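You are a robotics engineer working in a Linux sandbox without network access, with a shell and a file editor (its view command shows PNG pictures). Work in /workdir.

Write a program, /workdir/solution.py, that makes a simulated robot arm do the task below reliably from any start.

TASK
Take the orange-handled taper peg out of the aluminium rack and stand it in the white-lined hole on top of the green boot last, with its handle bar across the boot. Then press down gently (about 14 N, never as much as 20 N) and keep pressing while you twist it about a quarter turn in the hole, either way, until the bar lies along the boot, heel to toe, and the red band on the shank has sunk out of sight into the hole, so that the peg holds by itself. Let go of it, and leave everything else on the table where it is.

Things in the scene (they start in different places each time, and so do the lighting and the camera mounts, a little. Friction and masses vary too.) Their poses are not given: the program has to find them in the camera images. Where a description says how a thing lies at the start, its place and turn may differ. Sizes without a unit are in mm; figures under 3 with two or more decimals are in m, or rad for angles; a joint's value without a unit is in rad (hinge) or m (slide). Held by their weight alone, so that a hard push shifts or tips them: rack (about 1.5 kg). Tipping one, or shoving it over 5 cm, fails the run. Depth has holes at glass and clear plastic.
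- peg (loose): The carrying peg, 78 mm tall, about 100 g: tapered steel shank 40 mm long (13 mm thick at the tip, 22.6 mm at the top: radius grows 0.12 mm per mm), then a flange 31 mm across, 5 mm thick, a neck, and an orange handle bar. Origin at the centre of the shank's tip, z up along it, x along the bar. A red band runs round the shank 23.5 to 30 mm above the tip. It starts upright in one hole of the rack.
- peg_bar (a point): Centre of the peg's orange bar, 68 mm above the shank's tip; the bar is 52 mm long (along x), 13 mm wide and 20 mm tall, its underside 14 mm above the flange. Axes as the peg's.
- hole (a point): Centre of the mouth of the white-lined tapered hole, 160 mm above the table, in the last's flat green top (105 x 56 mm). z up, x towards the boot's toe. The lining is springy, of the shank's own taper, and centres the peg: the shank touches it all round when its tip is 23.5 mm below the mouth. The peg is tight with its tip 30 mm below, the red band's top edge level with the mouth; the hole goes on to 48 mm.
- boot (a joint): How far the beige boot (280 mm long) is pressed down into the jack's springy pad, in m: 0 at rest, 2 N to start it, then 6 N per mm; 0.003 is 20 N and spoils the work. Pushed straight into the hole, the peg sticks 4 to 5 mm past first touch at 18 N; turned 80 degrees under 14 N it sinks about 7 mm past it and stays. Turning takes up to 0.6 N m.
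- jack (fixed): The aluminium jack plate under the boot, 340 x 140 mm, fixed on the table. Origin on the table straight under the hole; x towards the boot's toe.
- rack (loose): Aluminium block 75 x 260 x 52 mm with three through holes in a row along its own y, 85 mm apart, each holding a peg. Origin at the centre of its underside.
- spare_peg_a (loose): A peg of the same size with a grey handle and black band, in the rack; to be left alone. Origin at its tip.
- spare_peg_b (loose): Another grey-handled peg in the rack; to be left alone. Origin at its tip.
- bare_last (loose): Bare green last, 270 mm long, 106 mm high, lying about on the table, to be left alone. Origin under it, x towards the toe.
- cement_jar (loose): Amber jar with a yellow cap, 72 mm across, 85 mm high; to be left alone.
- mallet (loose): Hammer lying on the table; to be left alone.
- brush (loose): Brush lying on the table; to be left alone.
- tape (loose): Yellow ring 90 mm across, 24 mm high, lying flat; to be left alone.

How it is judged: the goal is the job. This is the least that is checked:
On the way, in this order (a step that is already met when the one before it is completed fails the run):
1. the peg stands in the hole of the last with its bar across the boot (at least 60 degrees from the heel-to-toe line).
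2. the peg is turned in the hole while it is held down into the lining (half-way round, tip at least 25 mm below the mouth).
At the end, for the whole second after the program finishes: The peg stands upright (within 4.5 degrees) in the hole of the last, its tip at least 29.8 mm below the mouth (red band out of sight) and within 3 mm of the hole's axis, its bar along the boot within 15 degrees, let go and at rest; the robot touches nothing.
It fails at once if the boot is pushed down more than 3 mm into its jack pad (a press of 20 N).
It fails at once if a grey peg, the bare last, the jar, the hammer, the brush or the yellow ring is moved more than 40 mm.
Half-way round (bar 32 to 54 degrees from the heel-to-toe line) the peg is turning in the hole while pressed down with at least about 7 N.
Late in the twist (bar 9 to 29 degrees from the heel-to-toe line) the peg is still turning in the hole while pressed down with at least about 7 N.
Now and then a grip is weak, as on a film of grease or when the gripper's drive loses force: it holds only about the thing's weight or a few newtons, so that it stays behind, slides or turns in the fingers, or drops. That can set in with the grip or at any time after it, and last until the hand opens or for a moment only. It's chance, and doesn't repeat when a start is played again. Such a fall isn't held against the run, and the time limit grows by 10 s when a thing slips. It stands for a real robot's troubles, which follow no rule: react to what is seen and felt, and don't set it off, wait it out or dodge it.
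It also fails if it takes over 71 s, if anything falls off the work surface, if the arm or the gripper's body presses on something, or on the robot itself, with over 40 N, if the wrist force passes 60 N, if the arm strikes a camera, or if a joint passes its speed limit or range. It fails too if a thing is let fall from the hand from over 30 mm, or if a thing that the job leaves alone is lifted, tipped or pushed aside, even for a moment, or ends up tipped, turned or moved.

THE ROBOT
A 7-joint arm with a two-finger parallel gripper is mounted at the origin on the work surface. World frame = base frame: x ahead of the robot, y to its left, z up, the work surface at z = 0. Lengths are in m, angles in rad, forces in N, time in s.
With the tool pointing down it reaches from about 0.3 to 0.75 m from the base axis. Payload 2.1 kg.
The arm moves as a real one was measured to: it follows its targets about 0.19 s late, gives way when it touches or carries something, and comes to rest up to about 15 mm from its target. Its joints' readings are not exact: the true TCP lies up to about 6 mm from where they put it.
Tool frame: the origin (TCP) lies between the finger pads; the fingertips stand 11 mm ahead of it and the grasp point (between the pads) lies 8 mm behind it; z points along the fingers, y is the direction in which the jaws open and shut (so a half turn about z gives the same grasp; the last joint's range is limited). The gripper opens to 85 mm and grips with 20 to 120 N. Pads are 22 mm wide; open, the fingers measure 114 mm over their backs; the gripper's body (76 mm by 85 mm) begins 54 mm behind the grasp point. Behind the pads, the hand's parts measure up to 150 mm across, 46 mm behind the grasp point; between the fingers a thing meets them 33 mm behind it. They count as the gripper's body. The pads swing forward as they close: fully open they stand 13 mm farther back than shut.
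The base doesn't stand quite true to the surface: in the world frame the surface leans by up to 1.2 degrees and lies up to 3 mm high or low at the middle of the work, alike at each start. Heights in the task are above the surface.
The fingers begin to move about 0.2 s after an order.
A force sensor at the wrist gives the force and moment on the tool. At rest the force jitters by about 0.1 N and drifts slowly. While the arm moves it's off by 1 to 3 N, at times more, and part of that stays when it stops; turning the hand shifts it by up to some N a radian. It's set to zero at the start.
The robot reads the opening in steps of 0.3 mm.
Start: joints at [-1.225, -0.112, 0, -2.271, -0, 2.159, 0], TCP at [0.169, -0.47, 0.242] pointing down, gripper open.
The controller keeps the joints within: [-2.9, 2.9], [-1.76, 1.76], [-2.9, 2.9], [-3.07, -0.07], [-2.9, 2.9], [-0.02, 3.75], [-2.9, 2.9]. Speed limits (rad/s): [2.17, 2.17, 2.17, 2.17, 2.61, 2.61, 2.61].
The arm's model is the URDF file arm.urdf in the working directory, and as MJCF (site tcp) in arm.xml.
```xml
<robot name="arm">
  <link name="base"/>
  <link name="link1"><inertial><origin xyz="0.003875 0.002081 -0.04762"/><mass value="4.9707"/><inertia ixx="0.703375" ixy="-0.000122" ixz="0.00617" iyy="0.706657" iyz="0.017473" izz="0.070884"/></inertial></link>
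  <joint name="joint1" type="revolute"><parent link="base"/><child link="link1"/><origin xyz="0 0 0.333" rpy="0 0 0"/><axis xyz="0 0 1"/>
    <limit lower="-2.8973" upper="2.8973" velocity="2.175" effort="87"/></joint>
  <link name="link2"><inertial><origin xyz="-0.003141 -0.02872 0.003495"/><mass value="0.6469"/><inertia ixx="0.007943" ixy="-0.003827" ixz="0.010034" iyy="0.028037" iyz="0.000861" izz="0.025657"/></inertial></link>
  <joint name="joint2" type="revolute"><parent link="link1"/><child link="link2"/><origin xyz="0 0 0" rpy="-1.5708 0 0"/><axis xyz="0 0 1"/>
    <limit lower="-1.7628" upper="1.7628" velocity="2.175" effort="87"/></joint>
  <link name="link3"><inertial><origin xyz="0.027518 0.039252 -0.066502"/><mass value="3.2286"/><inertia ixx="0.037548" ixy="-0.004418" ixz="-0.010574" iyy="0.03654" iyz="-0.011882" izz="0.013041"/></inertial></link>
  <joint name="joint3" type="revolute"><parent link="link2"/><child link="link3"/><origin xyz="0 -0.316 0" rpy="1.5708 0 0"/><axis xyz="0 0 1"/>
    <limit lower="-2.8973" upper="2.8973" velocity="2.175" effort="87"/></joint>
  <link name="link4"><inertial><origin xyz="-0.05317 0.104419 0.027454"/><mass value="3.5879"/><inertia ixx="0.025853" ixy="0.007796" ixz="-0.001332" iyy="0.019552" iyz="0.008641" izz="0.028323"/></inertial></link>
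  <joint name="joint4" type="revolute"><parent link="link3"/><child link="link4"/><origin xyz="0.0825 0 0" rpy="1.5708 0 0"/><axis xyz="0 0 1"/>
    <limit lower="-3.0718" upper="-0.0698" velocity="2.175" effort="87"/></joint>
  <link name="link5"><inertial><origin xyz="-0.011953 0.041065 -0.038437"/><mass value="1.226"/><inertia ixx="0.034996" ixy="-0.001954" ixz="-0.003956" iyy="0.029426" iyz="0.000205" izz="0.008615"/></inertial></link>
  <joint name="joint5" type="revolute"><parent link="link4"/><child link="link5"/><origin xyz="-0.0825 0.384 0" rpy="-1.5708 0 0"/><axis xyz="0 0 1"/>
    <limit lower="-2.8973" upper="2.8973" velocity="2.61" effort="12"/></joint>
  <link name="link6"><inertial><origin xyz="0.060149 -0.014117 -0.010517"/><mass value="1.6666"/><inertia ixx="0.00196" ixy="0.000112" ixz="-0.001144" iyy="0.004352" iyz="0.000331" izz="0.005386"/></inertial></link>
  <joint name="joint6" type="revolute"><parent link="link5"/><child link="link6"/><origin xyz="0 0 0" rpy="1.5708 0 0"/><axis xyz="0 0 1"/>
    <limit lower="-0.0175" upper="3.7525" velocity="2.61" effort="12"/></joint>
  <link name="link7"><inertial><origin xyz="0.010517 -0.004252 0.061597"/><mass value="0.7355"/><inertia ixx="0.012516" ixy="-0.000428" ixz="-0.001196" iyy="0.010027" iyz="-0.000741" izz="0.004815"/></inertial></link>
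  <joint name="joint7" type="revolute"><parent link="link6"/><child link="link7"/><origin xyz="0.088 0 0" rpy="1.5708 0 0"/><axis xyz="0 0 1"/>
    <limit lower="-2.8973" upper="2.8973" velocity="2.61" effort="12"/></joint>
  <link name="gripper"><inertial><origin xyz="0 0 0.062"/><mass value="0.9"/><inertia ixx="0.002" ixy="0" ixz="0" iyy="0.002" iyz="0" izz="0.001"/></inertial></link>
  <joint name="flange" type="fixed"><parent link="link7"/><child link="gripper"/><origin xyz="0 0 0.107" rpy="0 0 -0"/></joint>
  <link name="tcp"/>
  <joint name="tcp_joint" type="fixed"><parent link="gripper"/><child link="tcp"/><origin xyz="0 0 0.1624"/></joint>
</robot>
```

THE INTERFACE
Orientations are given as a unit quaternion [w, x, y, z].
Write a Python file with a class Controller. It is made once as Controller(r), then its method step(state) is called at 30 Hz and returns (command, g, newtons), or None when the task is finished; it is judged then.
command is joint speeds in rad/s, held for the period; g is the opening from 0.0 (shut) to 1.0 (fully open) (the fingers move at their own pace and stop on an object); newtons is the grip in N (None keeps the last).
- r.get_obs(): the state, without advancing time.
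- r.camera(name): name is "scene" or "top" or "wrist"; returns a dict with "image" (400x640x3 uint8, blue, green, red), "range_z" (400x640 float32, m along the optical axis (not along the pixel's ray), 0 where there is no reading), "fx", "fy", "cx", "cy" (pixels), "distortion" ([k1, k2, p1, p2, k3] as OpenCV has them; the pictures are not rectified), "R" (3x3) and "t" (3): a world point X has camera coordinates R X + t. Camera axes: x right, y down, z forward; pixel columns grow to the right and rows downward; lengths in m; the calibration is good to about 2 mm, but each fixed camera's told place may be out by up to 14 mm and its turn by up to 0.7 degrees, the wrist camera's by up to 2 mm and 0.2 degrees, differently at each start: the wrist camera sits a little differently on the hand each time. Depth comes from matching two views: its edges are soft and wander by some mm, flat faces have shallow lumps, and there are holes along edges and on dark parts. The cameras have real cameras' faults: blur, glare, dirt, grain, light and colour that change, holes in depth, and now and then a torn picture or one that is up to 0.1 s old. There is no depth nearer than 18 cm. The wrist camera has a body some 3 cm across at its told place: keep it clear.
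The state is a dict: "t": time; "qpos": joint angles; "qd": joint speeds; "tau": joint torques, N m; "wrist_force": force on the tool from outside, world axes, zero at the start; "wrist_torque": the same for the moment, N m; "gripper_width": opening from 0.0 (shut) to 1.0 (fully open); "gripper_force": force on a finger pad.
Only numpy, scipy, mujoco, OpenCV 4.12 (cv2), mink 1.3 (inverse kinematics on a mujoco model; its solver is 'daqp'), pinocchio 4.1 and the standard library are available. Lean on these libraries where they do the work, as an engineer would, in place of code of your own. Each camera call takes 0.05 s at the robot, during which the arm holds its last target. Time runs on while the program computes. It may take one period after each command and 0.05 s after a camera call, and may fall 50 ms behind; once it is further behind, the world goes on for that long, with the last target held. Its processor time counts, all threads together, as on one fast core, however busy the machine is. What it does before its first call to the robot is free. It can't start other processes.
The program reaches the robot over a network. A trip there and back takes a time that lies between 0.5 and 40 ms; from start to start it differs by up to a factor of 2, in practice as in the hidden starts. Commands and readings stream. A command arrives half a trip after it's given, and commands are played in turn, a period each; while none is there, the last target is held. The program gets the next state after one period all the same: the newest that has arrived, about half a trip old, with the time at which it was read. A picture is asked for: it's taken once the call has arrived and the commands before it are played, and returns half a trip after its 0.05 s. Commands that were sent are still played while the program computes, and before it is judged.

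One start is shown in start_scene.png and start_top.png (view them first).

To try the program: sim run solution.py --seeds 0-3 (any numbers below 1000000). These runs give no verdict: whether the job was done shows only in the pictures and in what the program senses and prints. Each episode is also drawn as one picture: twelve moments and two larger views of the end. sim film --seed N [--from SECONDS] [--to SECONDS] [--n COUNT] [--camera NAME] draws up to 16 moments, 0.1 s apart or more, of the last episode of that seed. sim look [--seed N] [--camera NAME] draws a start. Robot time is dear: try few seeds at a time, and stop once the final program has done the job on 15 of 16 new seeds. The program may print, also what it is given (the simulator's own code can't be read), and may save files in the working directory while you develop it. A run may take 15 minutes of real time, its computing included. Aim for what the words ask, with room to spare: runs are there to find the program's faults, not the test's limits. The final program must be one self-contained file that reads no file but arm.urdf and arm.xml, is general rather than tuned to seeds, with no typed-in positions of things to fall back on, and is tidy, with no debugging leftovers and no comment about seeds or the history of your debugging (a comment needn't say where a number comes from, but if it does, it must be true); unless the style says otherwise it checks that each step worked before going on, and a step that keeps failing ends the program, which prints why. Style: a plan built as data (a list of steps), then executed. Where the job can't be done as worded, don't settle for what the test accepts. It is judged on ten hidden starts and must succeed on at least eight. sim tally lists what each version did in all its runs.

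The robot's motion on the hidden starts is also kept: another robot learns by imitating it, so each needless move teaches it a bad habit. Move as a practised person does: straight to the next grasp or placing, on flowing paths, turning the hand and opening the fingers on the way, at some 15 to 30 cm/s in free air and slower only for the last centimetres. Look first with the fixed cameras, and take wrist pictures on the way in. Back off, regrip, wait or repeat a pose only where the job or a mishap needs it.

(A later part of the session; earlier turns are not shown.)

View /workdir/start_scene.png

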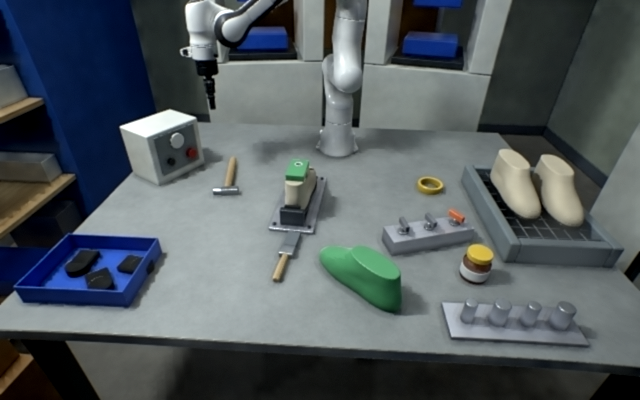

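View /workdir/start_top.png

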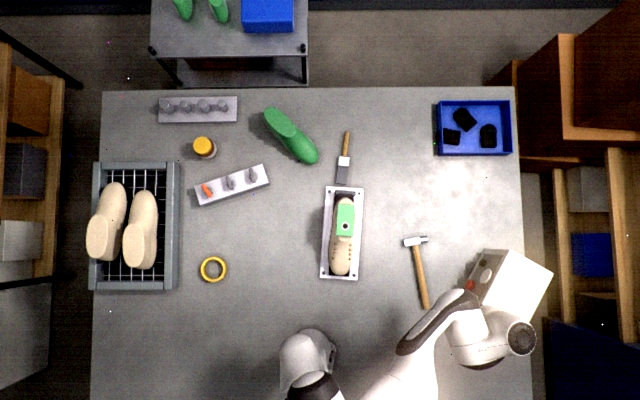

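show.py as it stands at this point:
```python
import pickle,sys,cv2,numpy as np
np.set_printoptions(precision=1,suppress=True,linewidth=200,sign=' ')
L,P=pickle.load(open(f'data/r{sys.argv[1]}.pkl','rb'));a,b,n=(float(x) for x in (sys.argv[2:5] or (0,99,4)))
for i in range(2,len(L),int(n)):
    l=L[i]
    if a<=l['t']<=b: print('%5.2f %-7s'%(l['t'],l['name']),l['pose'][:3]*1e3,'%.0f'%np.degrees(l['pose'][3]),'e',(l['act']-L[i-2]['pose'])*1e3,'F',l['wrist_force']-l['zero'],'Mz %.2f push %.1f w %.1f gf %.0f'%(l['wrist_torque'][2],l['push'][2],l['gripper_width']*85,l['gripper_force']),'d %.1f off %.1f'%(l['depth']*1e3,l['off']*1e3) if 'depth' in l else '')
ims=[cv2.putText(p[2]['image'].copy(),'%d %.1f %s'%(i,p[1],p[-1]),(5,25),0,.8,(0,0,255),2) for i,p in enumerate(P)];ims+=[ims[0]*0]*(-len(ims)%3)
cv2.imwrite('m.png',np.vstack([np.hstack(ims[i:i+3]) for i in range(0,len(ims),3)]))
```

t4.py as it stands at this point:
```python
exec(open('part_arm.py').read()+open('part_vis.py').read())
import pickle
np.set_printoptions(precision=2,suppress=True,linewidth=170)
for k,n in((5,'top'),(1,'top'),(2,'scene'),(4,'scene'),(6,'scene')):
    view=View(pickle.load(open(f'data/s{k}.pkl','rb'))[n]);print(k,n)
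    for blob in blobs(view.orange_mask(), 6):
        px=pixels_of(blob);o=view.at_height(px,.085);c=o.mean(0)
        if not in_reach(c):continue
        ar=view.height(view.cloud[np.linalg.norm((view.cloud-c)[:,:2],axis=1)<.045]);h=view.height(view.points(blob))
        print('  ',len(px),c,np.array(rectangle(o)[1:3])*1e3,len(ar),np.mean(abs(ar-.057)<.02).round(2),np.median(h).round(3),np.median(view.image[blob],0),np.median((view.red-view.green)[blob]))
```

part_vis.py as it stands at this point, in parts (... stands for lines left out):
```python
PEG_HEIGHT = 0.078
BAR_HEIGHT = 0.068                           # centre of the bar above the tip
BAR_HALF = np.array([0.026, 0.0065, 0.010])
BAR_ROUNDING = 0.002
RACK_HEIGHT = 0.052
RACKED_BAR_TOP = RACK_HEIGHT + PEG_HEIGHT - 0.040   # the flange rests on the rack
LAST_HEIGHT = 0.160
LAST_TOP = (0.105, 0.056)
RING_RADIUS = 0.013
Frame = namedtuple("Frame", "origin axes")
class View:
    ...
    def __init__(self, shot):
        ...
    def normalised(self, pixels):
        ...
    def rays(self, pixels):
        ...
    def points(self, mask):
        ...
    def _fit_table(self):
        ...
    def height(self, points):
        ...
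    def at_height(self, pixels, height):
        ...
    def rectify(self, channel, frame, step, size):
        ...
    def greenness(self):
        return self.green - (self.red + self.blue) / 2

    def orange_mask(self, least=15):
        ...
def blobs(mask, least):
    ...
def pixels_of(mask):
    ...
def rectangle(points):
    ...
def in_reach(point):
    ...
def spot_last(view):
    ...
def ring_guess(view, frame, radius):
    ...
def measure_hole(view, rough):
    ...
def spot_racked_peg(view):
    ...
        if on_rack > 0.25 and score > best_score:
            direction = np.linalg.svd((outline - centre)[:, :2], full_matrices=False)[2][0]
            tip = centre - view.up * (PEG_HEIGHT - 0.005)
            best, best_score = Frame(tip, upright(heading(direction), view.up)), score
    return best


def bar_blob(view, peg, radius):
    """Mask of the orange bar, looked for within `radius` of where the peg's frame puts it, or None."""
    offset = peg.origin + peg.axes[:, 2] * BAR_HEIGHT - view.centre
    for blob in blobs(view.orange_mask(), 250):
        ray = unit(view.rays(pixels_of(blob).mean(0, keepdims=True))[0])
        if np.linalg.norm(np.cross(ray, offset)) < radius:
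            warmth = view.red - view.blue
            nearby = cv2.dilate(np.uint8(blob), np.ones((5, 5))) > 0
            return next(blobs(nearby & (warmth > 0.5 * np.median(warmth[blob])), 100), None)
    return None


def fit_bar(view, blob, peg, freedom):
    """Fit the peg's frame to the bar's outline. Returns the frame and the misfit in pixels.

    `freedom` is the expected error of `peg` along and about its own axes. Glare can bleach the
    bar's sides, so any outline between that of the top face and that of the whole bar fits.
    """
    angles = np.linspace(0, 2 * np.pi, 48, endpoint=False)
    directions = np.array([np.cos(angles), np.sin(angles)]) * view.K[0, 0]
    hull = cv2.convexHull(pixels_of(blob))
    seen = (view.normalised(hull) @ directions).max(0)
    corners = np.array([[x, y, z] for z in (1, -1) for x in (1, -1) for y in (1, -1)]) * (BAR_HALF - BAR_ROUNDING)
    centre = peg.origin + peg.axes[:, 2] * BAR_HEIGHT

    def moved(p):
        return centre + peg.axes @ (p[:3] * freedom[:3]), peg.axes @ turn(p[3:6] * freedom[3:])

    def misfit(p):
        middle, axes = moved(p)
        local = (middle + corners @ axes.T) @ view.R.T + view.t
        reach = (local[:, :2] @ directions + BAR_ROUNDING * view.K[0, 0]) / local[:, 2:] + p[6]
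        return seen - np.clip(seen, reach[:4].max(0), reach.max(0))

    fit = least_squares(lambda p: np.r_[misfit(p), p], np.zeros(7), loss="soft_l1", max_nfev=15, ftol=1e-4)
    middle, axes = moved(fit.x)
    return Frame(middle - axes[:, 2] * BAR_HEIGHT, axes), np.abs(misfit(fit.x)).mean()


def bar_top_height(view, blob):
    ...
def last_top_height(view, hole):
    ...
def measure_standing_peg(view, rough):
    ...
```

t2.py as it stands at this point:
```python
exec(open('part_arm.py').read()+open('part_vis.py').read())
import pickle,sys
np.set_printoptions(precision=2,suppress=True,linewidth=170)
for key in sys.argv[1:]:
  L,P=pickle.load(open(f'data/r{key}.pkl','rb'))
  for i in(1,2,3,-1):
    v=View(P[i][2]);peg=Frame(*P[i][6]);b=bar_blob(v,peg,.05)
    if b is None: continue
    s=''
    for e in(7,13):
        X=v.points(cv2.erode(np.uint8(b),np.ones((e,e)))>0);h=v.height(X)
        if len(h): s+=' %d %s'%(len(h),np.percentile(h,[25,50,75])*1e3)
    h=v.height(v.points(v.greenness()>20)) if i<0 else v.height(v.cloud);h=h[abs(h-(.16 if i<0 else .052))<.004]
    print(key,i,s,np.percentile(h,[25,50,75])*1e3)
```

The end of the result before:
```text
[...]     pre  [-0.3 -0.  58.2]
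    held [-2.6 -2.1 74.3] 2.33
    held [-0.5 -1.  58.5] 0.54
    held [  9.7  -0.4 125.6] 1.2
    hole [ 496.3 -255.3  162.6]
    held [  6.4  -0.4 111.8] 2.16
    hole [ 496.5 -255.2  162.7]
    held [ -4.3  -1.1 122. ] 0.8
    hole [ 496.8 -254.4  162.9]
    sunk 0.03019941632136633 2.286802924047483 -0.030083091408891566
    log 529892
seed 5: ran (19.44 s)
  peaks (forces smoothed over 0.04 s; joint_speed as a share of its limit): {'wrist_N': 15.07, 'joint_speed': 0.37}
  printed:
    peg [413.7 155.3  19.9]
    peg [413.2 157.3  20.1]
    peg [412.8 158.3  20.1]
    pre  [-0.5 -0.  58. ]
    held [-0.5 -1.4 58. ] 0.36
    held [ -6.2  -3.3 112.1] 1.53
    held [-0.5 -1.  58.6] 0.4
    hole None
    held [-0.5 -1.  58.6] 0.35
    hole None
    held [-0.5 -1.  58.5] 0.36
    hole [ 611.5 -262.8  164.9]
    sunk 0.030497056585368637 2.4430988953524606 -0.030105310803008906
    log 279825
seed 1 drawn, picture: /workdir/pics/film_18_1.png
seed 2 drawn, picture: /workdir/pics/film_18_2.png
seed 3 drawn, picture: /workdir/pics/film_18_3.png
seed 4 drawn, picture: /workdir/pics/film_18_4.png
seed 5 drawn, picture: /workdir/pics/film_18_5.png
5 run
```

```bash
cd /workdir; cat > t5.py <<'E'
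import pickle,sys,cv2,numpy as np
rows=[]
for k in sys.argv[1:]:
    L,P=pickle.load(open(f'data/r{k}.pkl','rb'))
    rows.append(np.hstack([p[2]['image'][130:400,235:435] for p in P if p[0]=='wrist'][-9:]))
    f=lambda n,i:[l for l in L if l['name']==n][i]
    print(k,'Fz',[round(float(f(n,i)['wrist_force'][2]),2) for n,i in(('grip',8),('insert',0),('release',21),('release',-1))],'zero',f('press',0)['zero'][2].round(2),'Mz',np.round(f('twist',-15)['wrist_torque'][2]-f('release',-1)['wrist_torque'][2],2),'d',[round(f(n,i)['depth']*1e3,1) for n,i in(('press',-1),('twist',-1),('release',21))],'Fmean',np.mean([l['wrist_force'][2]-l['zero'][2] for l in L if l['name']=='twist']).round(1),'grip Fz',(f('lift',0)['wrist_force']-f('grip',8)['wrist_force']).round(1),'lat',(f('press',-1)['wrist_force']-f('press',-1)['zero']).round(1),(f('release',14)['wrist_force']-f('release',21)['wrist_force']).round(1))
cv2.imwrite('m.png',np.vstack(rows))
E
python t5.py 324846 276423 910468 529892 279825
```

View /workdir/m.png

```text
324846 Fz [0.03, -0.61, -0.71, 0.25] zero -0.88 Mz -0.2 d [np.float64(28.7), np.float64(33.4), np.float64(30.7)] Fmean 15.1 grip Fz [0.2 0.  0. ] lat [ 0.5  0.4 13.5] [-0.1  1.1  4.5]
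276423 Fz [0.17, -1.02, -0.84, 0.16] zero -1.08 Mz -0.24 d [np.float64(28.2), np.float64(32.6), np.float64(30.0)] Fmean 15.1 grip Fz [-1.4 -0.8  6.6] lat [-0.2  1.4 13.4] [0.2 2.8 4.3]
910468 Fz [-0.39, -0.97, -0.73, -0.21] zero -1.27 Mz -0.21 d [np.float64(28.3), np.float64(32.7), np.float64(30.2)] Fmean 15.2 grip Fz [-0.9 -0.1  4.7] lat [-0.2  1.  13.5] [-0.6  1.7  4. ]
529892 Fz [-0.11, -1.07, -0.61, 0.39] zero -0.65 Mz -0.19 d [np.float64(28.6), np.float64(33.2), np.float64(30.4)] Fmean 15.2 grip Fz [-1.1 -0.2  4.3] lat [-0.4  1.  13.6] [-1.1  1.6  4.9]
279825 Fz [-0.26, -1.22, -0.44, 0.55] zero -1.06 Mz -0.18 d [np.float64(28.5), np.float64(33.3), np.float64(30.5)] Fmean 15.2 grip Fz [-0.1 -0.2  1.5] lat [ 0.2  0.7 13.5] [-2.3  0.4  4.8]
```

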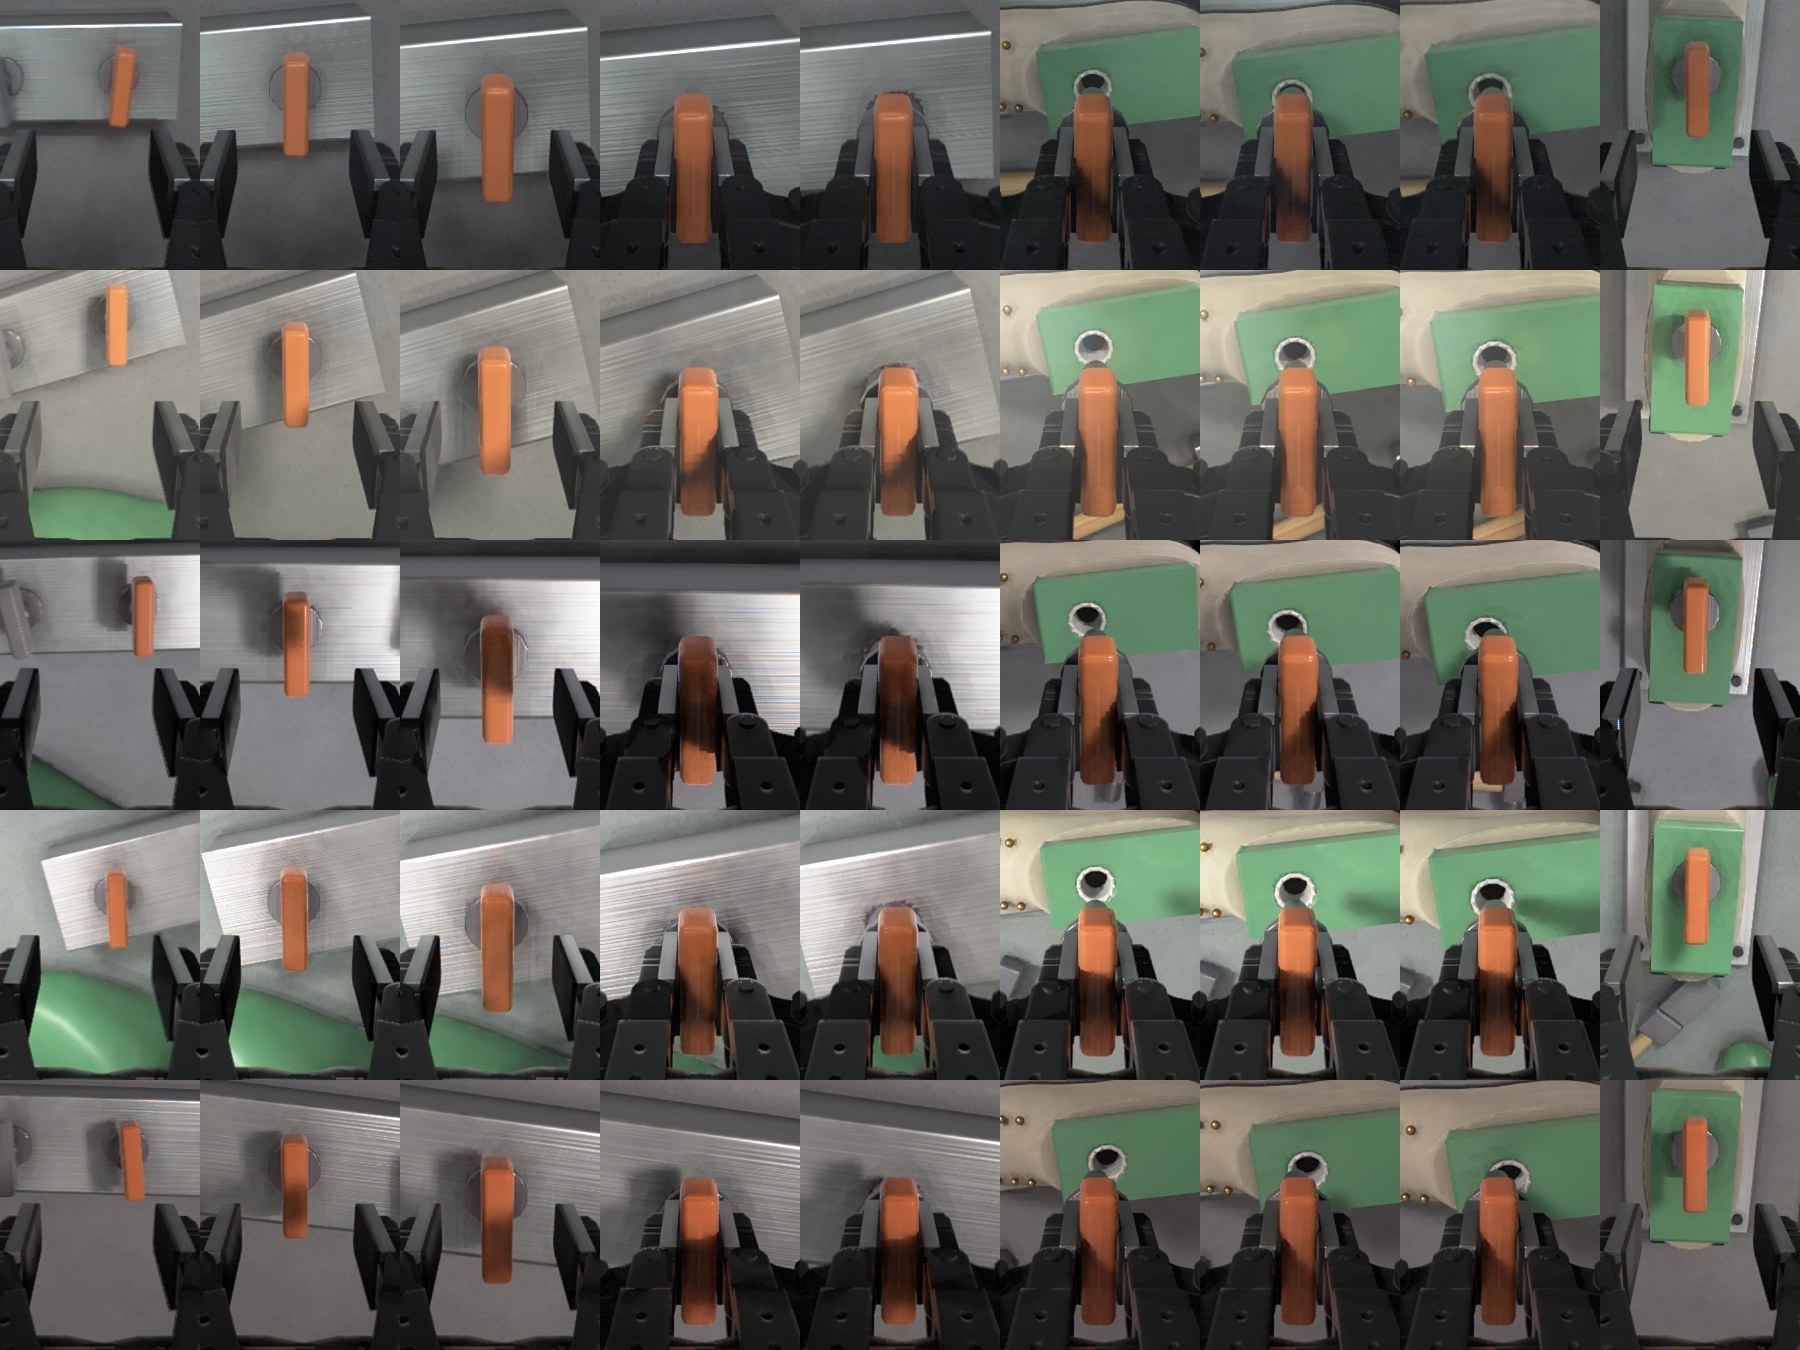

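```bash
cd /workdir; python - <<'E'
s=open('part_vis.py').read()
s=s.replace("        return self.green - (self.red + self.blue) / 2","        return np.maximum(self.green - np.maximum(self.red, (self.red + self.blue) / 2), 0)")
a=s.index('def bar_blob');b=s.index('def fit_bar')
s=s[:a]+'''def bar_blob(view, peg, radius):
    """Mask of the orange bar, looked for within `radius` of where the peg's frame puts it, or None."""
    offset = peg.origin + peg.axes[:, 2] * BAR_HEIGHT - view.centre
    orange = np.maximum(np.minimum(view.red - view.blue, 2.5 * (view.red - view.green)), 0)
    vivid = cv2.morphologyEx(np.uint8(orange > 0.36 * view.red + 4), cv2.MORPH_OPEN, np.ones((5, 5)))
    for blob in blobs(vivid, 250):
        ray = unit(view.rays(pixels_of(blob).mean(0, keepdims=True))[0])
        if np.linalg.norm(np.cross(ray, offset)) < radius:
            # The edge lies at half the local colour, which holds in light and in shadow.
            local = cv2.dilate(orange * blob, np.ones((9, 9)))
            return (cv2.dilate(np.uint8(blob), np.ones((5, 5))) > 0) & (orange > 0.5 * local)
    return None


'''+s[b:]
open('part_vis.py','w').write(s)
E
cat > t6.py <<'E'
exec(open('part_arm.py').read()+open('part_vis.py').read())
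import pickle,sys,time
np.set_printoptions(precision=1,suppress=True,linewidth=170)
rows=[]
for key in sys.argv[1:]:
  L,P=pickle.load(open(f'data/r{key}.pkl','rb'));print(key);row=[];cam=None
  for i,(n,t,c,pos,ax,held,peg,hole,name) in enumerate(P):
    if n!='wrist':continue
    t0=time.process_time();v=View(c);s='';b=None
    if name in('reach','inspect'):
        p=measure_standing_peg(v,Frame(*peg));s=p and (p.origin*1e3,round(np.degrees(heading(p.axes[:,0])),1));b=bar_blob(v,Frame(*peg),.05)
    elif held:
        if cam is None: cam=Frame(ax.T@(v.centre-pos),ax.T@v.R.T)
        A=v.R.T@cam.axes.T;p=v.centre-A@cam.origin;e=Frame(p+A@held[0],A@held[1]);b=bar_blob(v,e,.03)
        if b is not None:
            f,m=fit_bar(v,b,e,np.array([.001,.001,.006,1e-4,.01,.005]));s=str(A.T@(f.origin-p)*1e3)+' %.2f'%m
        if name=='carry':
            h=measure_hole(v,Frame(*hole));s+=' hole '+str(h and (h.origin*1e3,round(np.degrees(heading(h.axes[:,0])),1)))
    print('  ',name,str(s).replace('np.float64','').replace('array',''),'%.0fms'%((time.process_time()-t0)*1e3))
    im=c['image'].copy()
    if b is not None: im[b&~(cv2.erode(np.uint8(b),np.ones((3,3)))>0)]=(255,255,0)
    row.append(im[130:400,235:435])
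  row=(row+[row[0]*0]*9)[:9];rows.append(np.hstack(row))
cv2.imwrite('m.png',np.vstack(rows))
E
OMP_NUM_THREADS=1 python t6.py 435200 324846 276423 910468 529892 279825;  python show.py 276423 5 6.3 2 | cut -c1-170;  OMP_NUM_THREADS=1 python t6.py 435200 324846 276423 910468 529892 279825 >/dev/null
```

View /workdir/m.png

```text
435200
   reach (([496.3, 203.6,  21. ]), (-27.6)) 23ms
   reach (([495.1, 205.7,  21.5]), (-26.2)) 13ms
   reach (([494.9, 206.6,  21.5]), (-26.1)) 13ms
   grip  4ms
   lift [-0.2 -1.5 58.7] 0.31 11ms
   carry [-0.1 -1.4 58.6] 0.33 hole (([ 493.4, -233.4,  165. ]), (-21.6)) 18ms
   carry [ 0.2 -1.1 59.2] 0.43 hole (([ 493.6, -233.1,  165.1]), (-21.6)) 18ms
   carry [ 0.1 -1.2 57.7] 0.29 hole (([ 493.7, -232.7,  165.1]), (-21.6)) 18ms
   inspect (([ 494.5, -231.4,  135.2]), (-18.2)) 13ms
324846
   reach (([428. , 325.7,  23.6]), (-25.8)) 13ms
   reach (([426.9, 327.1,  23.5]), (-25.5)) 13ms
   reach (([426.6, 327.9,  23.5]), (-25.7)) 13ms
   grip  4ms
   lift [-1.5  0.6 58.6] 0.33 9ms
   carry [ 2.2 -0.2 85. ] 1.38 hole (([ 415.6, -310.8,  165.2]), (9.3)) 20ms
   carry [ 2.4 -0.5 88.2] 1.62 hole None 18ms
   carry [ 3.2 -0.4 87.2] 1.32 hole (([ 415.9, -309.6,  165.2]), (9.3)) 21ms
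   inspect (([ 416.3, -310.5,  134.8]), (12.4)) 12ms
276423
   reach (([609.6, 235.9,  21.7]), (-58.2)) 13ms
   reach (([608.9, 237.7,  21.9]), (-58.1)) 13ms
   reach (([608.8, 238.1,  21.9]), (-58.1)) 13ms
   grip  4ms
   lift [ 1.  -0.3 81.5] 1.43 13ms
   carry [ 0.8 -1.2 57.6] 0.25 hole (([ 421.9, -170.2,  165.1]), (-18.0)) 18ms
   carry [ 0.8 -1.4 58. ] 0.35 hole (([ 422.1, -169.8,  165.2]), (-17.7)) 18ms
   carry [ 0.7 -1.4 57.5] 0.42 hole (([ 422.4, -169.5,  165.2]), (-18.0)) 18ms
   inspect (([ 423. , -167.3,  135.3]), (-15.2)) 13ms
910468
   reach (([578.3, 190.6,  21.6]), (-19.2)) 14ms
   reach (([577.5, 192.1,  22.1]), (-18.0)) 13ms
   reach (([577.5, 193.2,  22.1]), (-18.3)) 13ms
   grip  3ms
   lift [ 0.3 -1.4 60.5] 0.60 10ms
   carry [ 0.3 -1.3 60.2] 0.56 hole (([ 427.2, -175.8,  166. ]), (4.9)) 18ms
   carry [ 0.1 -0.7 60.4] 0.60 hole (([ 427.4, -175.3,  166. ]), (4.3)) 18ms
   carry [ 0.1 -0.7 58.8] 0.98 hole (([ 427.6, -175. ,  166.1]), (4.6)) 17ms
   inspect (([ 426.5, -174.6,  135.9]), (7.1)) 14ms
529892
   reach (([665.7,  47.6,  17.9]), (-22.2)) 13ms
   reach (([665.6,  49. ,  18. ]), (-21.4)) 13ms
   reach (([665.8,  49.8,  17.9]), (-21.5)) 12ms
   grip  4ms
   lift [-0.2 -0.9 58.4] 0.35 9ms
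   carry [ 0.2 -1.6 59.7] 1.34 hole (([ 496.3, -255.4,  162.6]), (22.0)) 17ms
   carry [ 0.2 -1.6 59.8] 1.35 hole (([ 496.5, -255.1,  162.7]), (22.1)) 17ms
   carry [-0.1 -0.7 58.5] 0.50 hole (([ 496.8, -254.5,  162.9]), (22.1)) 17ms
   inspect (([ 495.2, -254.6,  132.5]), (24.4)) 13ms
279825
   reach (([413.9, 155.4,  19.9]), (3.9)) 13ms
   reach (([413.3, 157.3,  20.1]), (4.5)) 13ms
   reach (([413.1, 158.2,  20.1]), (4.4)) 13ms
   grip  3ms
   lift [-0.3 -1.3 58.4] 0.24 11ms
   carry [-0.2 -1.  58.6] 0.24 hole (([ 611.6, -263.1,  164.9]), (-13.4)) 18ms
   carry [-0.2 -1.  58.5] 0.26 hole (([ 611.6, -263.1,  165. ]), (-13.4)) 18ms
   carry [-0.2 -1.  58.5] 0.26 hole (([ 611.5, -262.8,  164.9]), (-13.4)) 18ms
   inspect (([ 608.4, -262.6,  134.5]), (-11.0)) 12ms
 5.01 reach   [ 608.1  237.8   88.4] -58 e [-1.   0.1 -1.1  0.6  3.2  3.5] F [-0.  -0.6 -1.7] Mz 0.01 push 0.0 w 44.9 gf 0 
 5.08 reach   [ 608.1  237.9   84.9] -58 e [-1.   0.  -0.4  0.7  2.8  3.7] F [ 0.3  0.1 -1. ] Mz -0.02 push 0.0 w 44.9 gf 0 
 5.14 reach   [ 608.1  238.    82.2] -58 e [-0.8  0.   0.4  0.8  2.7  3.2] F [-0.3 -0.3 -0.4] Mz 0.01 push 0.0 w 44.9 gf 0 
 5.21 reach   [ 608.1  238.    80.4] -58 e [-0.6  0.   1.2  0.9  2.5  2.5] F [ 0.1 -0.3 -0.8] Mz -0.01 push 0.0 w 44.9 gf 0 
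 5.28 reach   [ 608.1  238.1   79.3] -58 e [-0.4  0.   1.6  0.8  2.4  1.9] F [ 0.3  0.2 -0. ] Mz -0.00 push 0.0 w 44.9 gf 0 
 5.34 grip    [ 608.1  238.1   78.8] -58 e [-0.3  0.   1.8  0.7  2.3  1.4] F [ 0.   0.2 -0.2] Mz 0.01 push 0.0 w 44.9 gf 0 
 5.41 grip    [ 608.1  238.1   78.7] -58 e [-0.2  0.   1.8  0.5  2.3  1.2] F [-0.2  0.5 -0. ] Mz 0.00 push 0.0 w 44.9 gf 0 
 5.47 grip    [ 608.1  238.1   78.7] -58 e [-0.3  0.   1.7  0.4  2.3  1.3] F [ 0.   0.1 -0. ] Mz -0.01 push 0.0 w 44.9 gf 0 
 5.54 grip    [ 608.1  238.1   78.7] -58 e [-0.3  0.   1.7  0.4  2.3  1.3] F [-0.2  0.2  0.2] Mz 0.01 push 0.0 w 44.9 gf 0 
 5.61 grip    [ 608.1  238.1   78.7] -58 e [-0.3  0.   1.7  0.5  2.3  1.4] F [-0.   0.2  0.2] Mz 0.00 push 0.0 w 36.8 gf 0 
 5.67 grip    [ 608.1  238.1   78.7] -58 e [-0.4  0.   1.5  0.5  2.2  1.6] F [ 0.1  0.1 -0. ] Mz -0.01 push 0.0 w 26.8 gf 0 
 5.74 grip    [ 608.1  238.1   78.7] -58 e [-0.5  0.   1.3  0.5  1.9  1.9] F [ 0.3  0.   0.2] Mz 0.00 push 0.0 w 16.8 gf 0 
 5.81 grip    [ 608.1  238.1   78.7] -58 e [-0.2  0.2  1.5  0.5  2.1  1. ] F [ 0.3  0.4 -0. ] Mz 0.00 push 0.0 w 11.8 gf 78 
 5.92 lift    [ 608.1  238.1   78.8] -58 e [-0.1  0.2  1.3  0.5  1.9  0.7] F [-0.5 -0.1  1.9] Mz 0.01 push 0.0 w 11.8 gf 79 d 148.0 off 439.8
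 5.99 lift    [ 608.1  238.1   79.4] -58 e [-0.1  0.2  1.2  0.5  1.9  0.6] F [-0.3  0.   2.1] Mz -0.00 push 0.0 w 11.8 gf 79 d 148.0 off 439.8
 6.06 lift    [ 608.1  238.1   81.2] -58 e [-0.1  0.2  0.6  0.5  1.9  0.6] F [-0.3 -0.1  2. ] Mz -0.00 push 0.0 w 11.8 gf 79 d 148.0 off 439.8
 6.12 lift    [ 608.1  238.1   84.4] -58 e [-0.1  0.2 -1.1  0.5  1.9  0.6] F [-0.1  0.1  0.8] Mz 0.01 push 0.0 w 11.8 gf 79 d 148.0 off 439.8
 6.19 lift    [ 608.1  238.1   89.5] -58 e [-0.   0.2 -4.2  0.5  2.   0.3] F [-0.1  0.2 -1.3] Mz -0.00 push 0.0 w 11.8 gf 78 d 147.7 off 439.9
 6.26 lift    [ 608.1  238.1   96.8] -58 e [ 0.3  0.4 -8.1  0.6  2.5 -1.1] F [-0.  -0.8 -1.7] Mz 0.00 push 0.0 w 11.8 gf 78 d 146.5 off 440.2
```

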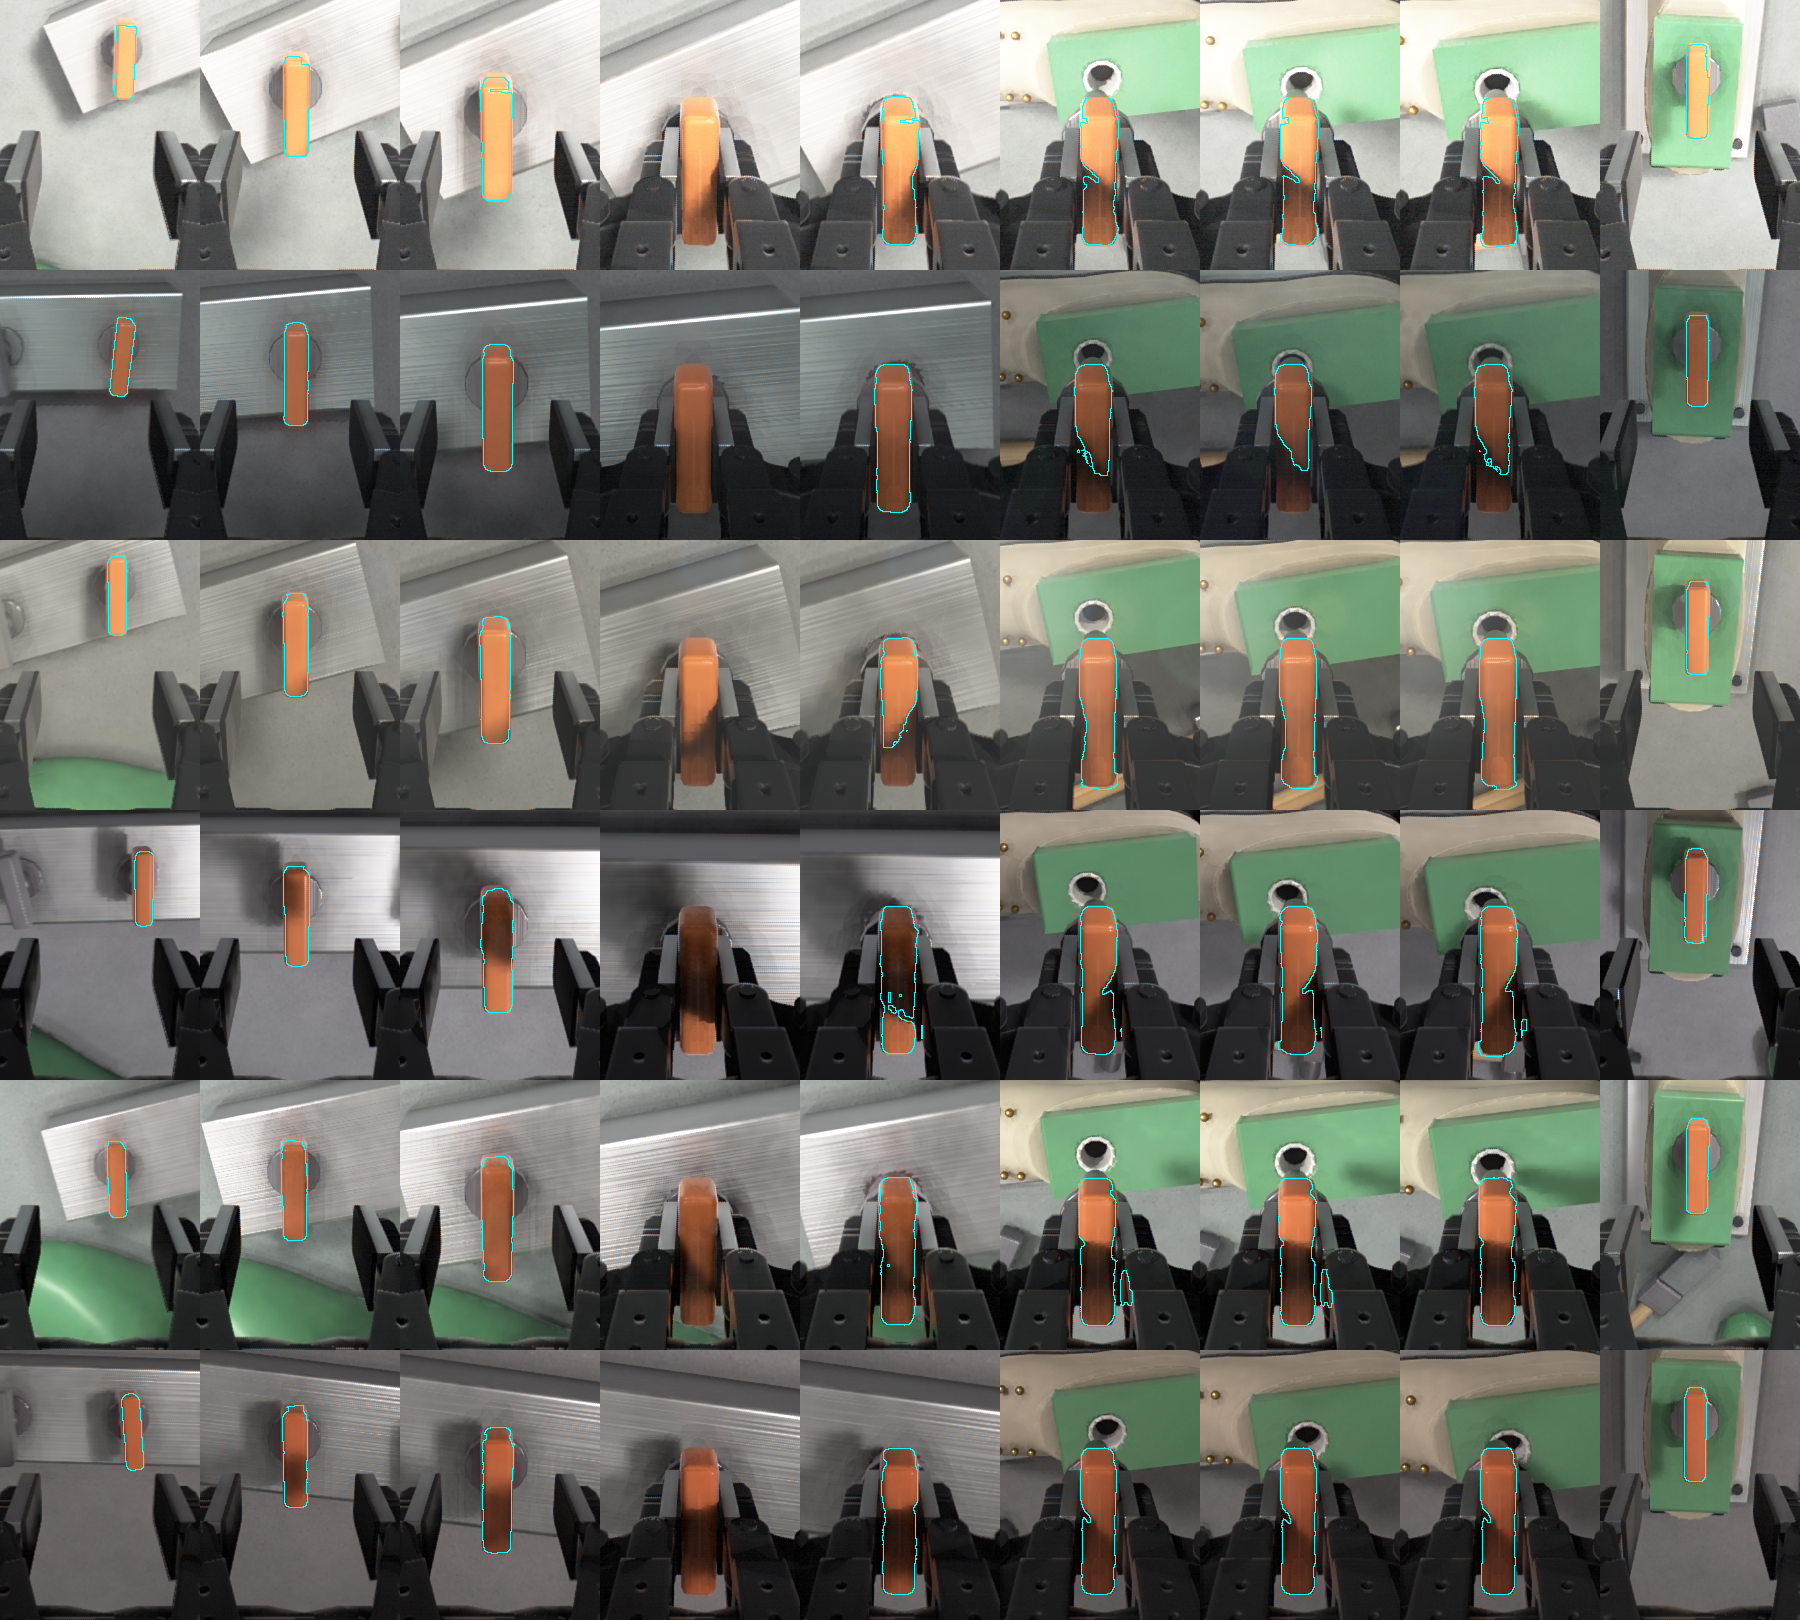

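```bash
cd /workdir; python - <<'E'
s=open('part_vis.py').read()
a=s.index('def bar_blob');b=s.index('def fit_bar')
s=s[:a]+'''def bar_blob(view, peg, radius):
    """Mask of the orange bar, looked for within `radius` of where the peg's frame puts it, or None."""
    def solid_parts(mask):
        mask = cv2.morphologyEx(np.uint8(mask), cv2.MORPH_OPEN, np.ones((13, 13)))
        return [(blob, unit(view.rays([pixels_of(blob).mean(0)])[0])) for blob in blobs(mask, 200)]

    offset = peg.origin + peg.axes[:, 2] * BAR_HEIGHT - view.centre
    orange = np.maximum(np.minimum(view.red - view.blue, 2 * (view.red - view.green)), 0)
    purity = orange / (view.red + 10)
    seeds = [part for part in solid_parts(purity > 0.42) if np.linalg.norm(np.cross(part[1], offset)) < radius]
    if not seeds:
        return None
    # A deep shadow can cut the bar in two: join the parts that are as pure in colour and close by.
    seed, seed_ray = seeds[0]
    parts = [blob for blob, ray in solid_parts(purity > 0.68 * np.median(purity[seed]))
             if np.linalg.norm(np.cross(ray - seed_ray, offset)) < 0.042]
    if not parts:
        return None
    core = np.any(parts, axis=0)
    # The edge lies at half the local colour, which holds in light and in shadow.
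    local = cv2.dilate(orange * core, np.ones((9, 9)))
    return (cv2.dilate(np.uint8(core), np.ones((5, 5))) > 0) & (orange > 0.5 * local)


'''+s[b:]
open('part_vis.py','w').write(s)
E
OMP_NUM_THREADS=1 python t6.py 435200 324846 276423 910468 529892 279825
```

View /workdir/m.png

```text
435200
   reach None 10ms
   reach (([495.9, 205.4,  21.5]), (-26.6)) 18ms
   reach (([496. , 206.2,  21.5]), (-26.6)) 16ms
   grip  4ms
   lift [-0.1 -1.5 58.7] 0.31 13ms
   carry [-0.1 -1.4 58.6] 0.31 hole (([ 493.4, -233.4,  165. ]), (-21.6)) 20ms
   carry [ 0.3 -1.1 59.3] 0.43 hole (([ 493.6, -233.1,  165.1]), (-21.6)) 19ms
   carry [ 0.2 -1.2 57.6] 0.32 hole (([ 493.7, -232.7,  165.1]), (-21.6)) 19ms
   inspect None 6ms
324846
   reach (([428. , 325.7,  23.6]), (-25.8)) 15ms
   reach (([426.9, 327.1,  23.5]), (-25.5)) 15ms
   reach (([426.6, 327.9,  23.5]), (-25.7)) 15ms
   grip  4ms
   lift [-1.5  0.6 58.6] 0.33 11ms
   carry [-1.4  0.6 58.6] 0.36 hole (([ 415.6, -310.8,  165.2]), (9.3)) 20ms
   carry [-1.5  0.7 58.3] 0.32 hole None 17ms
   carry [-1.5  0.6 58.7] 0.38 hole (([ 415.9, -309.6,  165.2]), (9.3)) 19ms
   inspect (([ 416.4, -310.5,  134.8]), (12.4)) 15ms
276423
   reach (([609.6, 235.9,  21.7]), (-58.2)) 15ms
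   reach (([608.9, 237.7,  21.9]), (-58.2)) 15ms
   reach (([608.8, 238. ,  21.9]), (-58.1)) 16ms
   grip  4ms
   lift [ 0.5 -1.1 59. ] 0.29 12ms
   carry [ 0.7 -1.4 56.7] 0.43 hole (([ 421.9, -170.2,  165.1]), (-18.0)) 19ms
   carry [ 0.5 -1.3 57.2] 0.31 hole (([ 422.1, -169.8,  165.2]), (-17.7)) 19ms
   carry [ 0.6 -1.4 57.2] 0.47 hole (([ 422.4, -169.5,  165.2]), (-18.0)) 19ms
   inspect (([ 423.1, -167.3,  135.3]), (-15.1)) 15ms
910468
   reach (([578.3, 190.6,  21.6]), (-19.2)) 16ms
   reach (([577.6, 192. ,  22.1]), (-18.0)) 15ms
   reach (([577.5, 193.2,  22.1]), (-18.3)) 14ms
   grip  3ms
   lift [ 0.1 -1.  59.5] 0.31 11ms
   carry [ 0.  -1.1 59.3] 0.33 hole (([ 427.2, -175.8,  166. ]), (4.9)) 20ms
   carry [ 0.1 -0.7 59.7] 0.26 hole (([ 427.4, -175.3,  166. ]), (4.3)) 19ms
   carry [ 0.1 -0.5 58.6] 0.35 hole (([ 427.6, -175. ,  166.1]), (4.6)) 19ms
   inspect (([ 426.5, -174.7,  135.9]), (6.5)) 15ms
529892
   reach (([665.6,  47.6,  17.9]), (-22.2)) 15ms
   reach (([665.7,  49. ,  18. ]), (-21.5)) 15ms
   reach (([665.8,  49.8,  17.9]), (-21.5)) 15ms
   grip  4ms
   lift [-0.2 -1.  58.6] 0.33 12ms
   carry [-0.2 -0.7 58.2] 0.36 hole (([ 496.3, -255.4,  162.6]), (22.0)) 18ms
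   carry [-0.2 -0.7 58.3] 0.36 hole (([ 496.5, -255.1,  162.7]), (22.1)) 18ms
   carry [-0.2 -0.7 58.3] 0.39 hole (([ 496.8, -254.5,  162.9]), (22.1)) 18ms
   inspect (([ 495.2, -254.6,  132.5]), (24.4)) 15ms
279825
   reach (([413.9, 155.4,  19.9]), (3.9)) 15ms
   reach (([413.4, 157.3,  20.1]), (4.5)) 15ms
   reach (([413.1, 158.2,  20.1]), (4.4)) 15ms
   grip  3ms
   lift [-0.3 -1.3 58.4] 0.24 12ms
   carry [-0.2 -1.  58.6] 0.24 hole (([ 611.6, -263.1,  164.9]), (-13.4)) 19ms
   carry [-0.2 -1.  58.5] 0.26 hole (([ 611.6, -263.1,  165. ]), (-13.4)) 20ms
   carry [-0.2 -1.  58.5] 0.26 hole (([ 611.5, -262.8,  164.9]), (-13.4)) 19ms
   inspect (([ 608.5, -262.6,  134.5]), (-10.9)) 15ms
```

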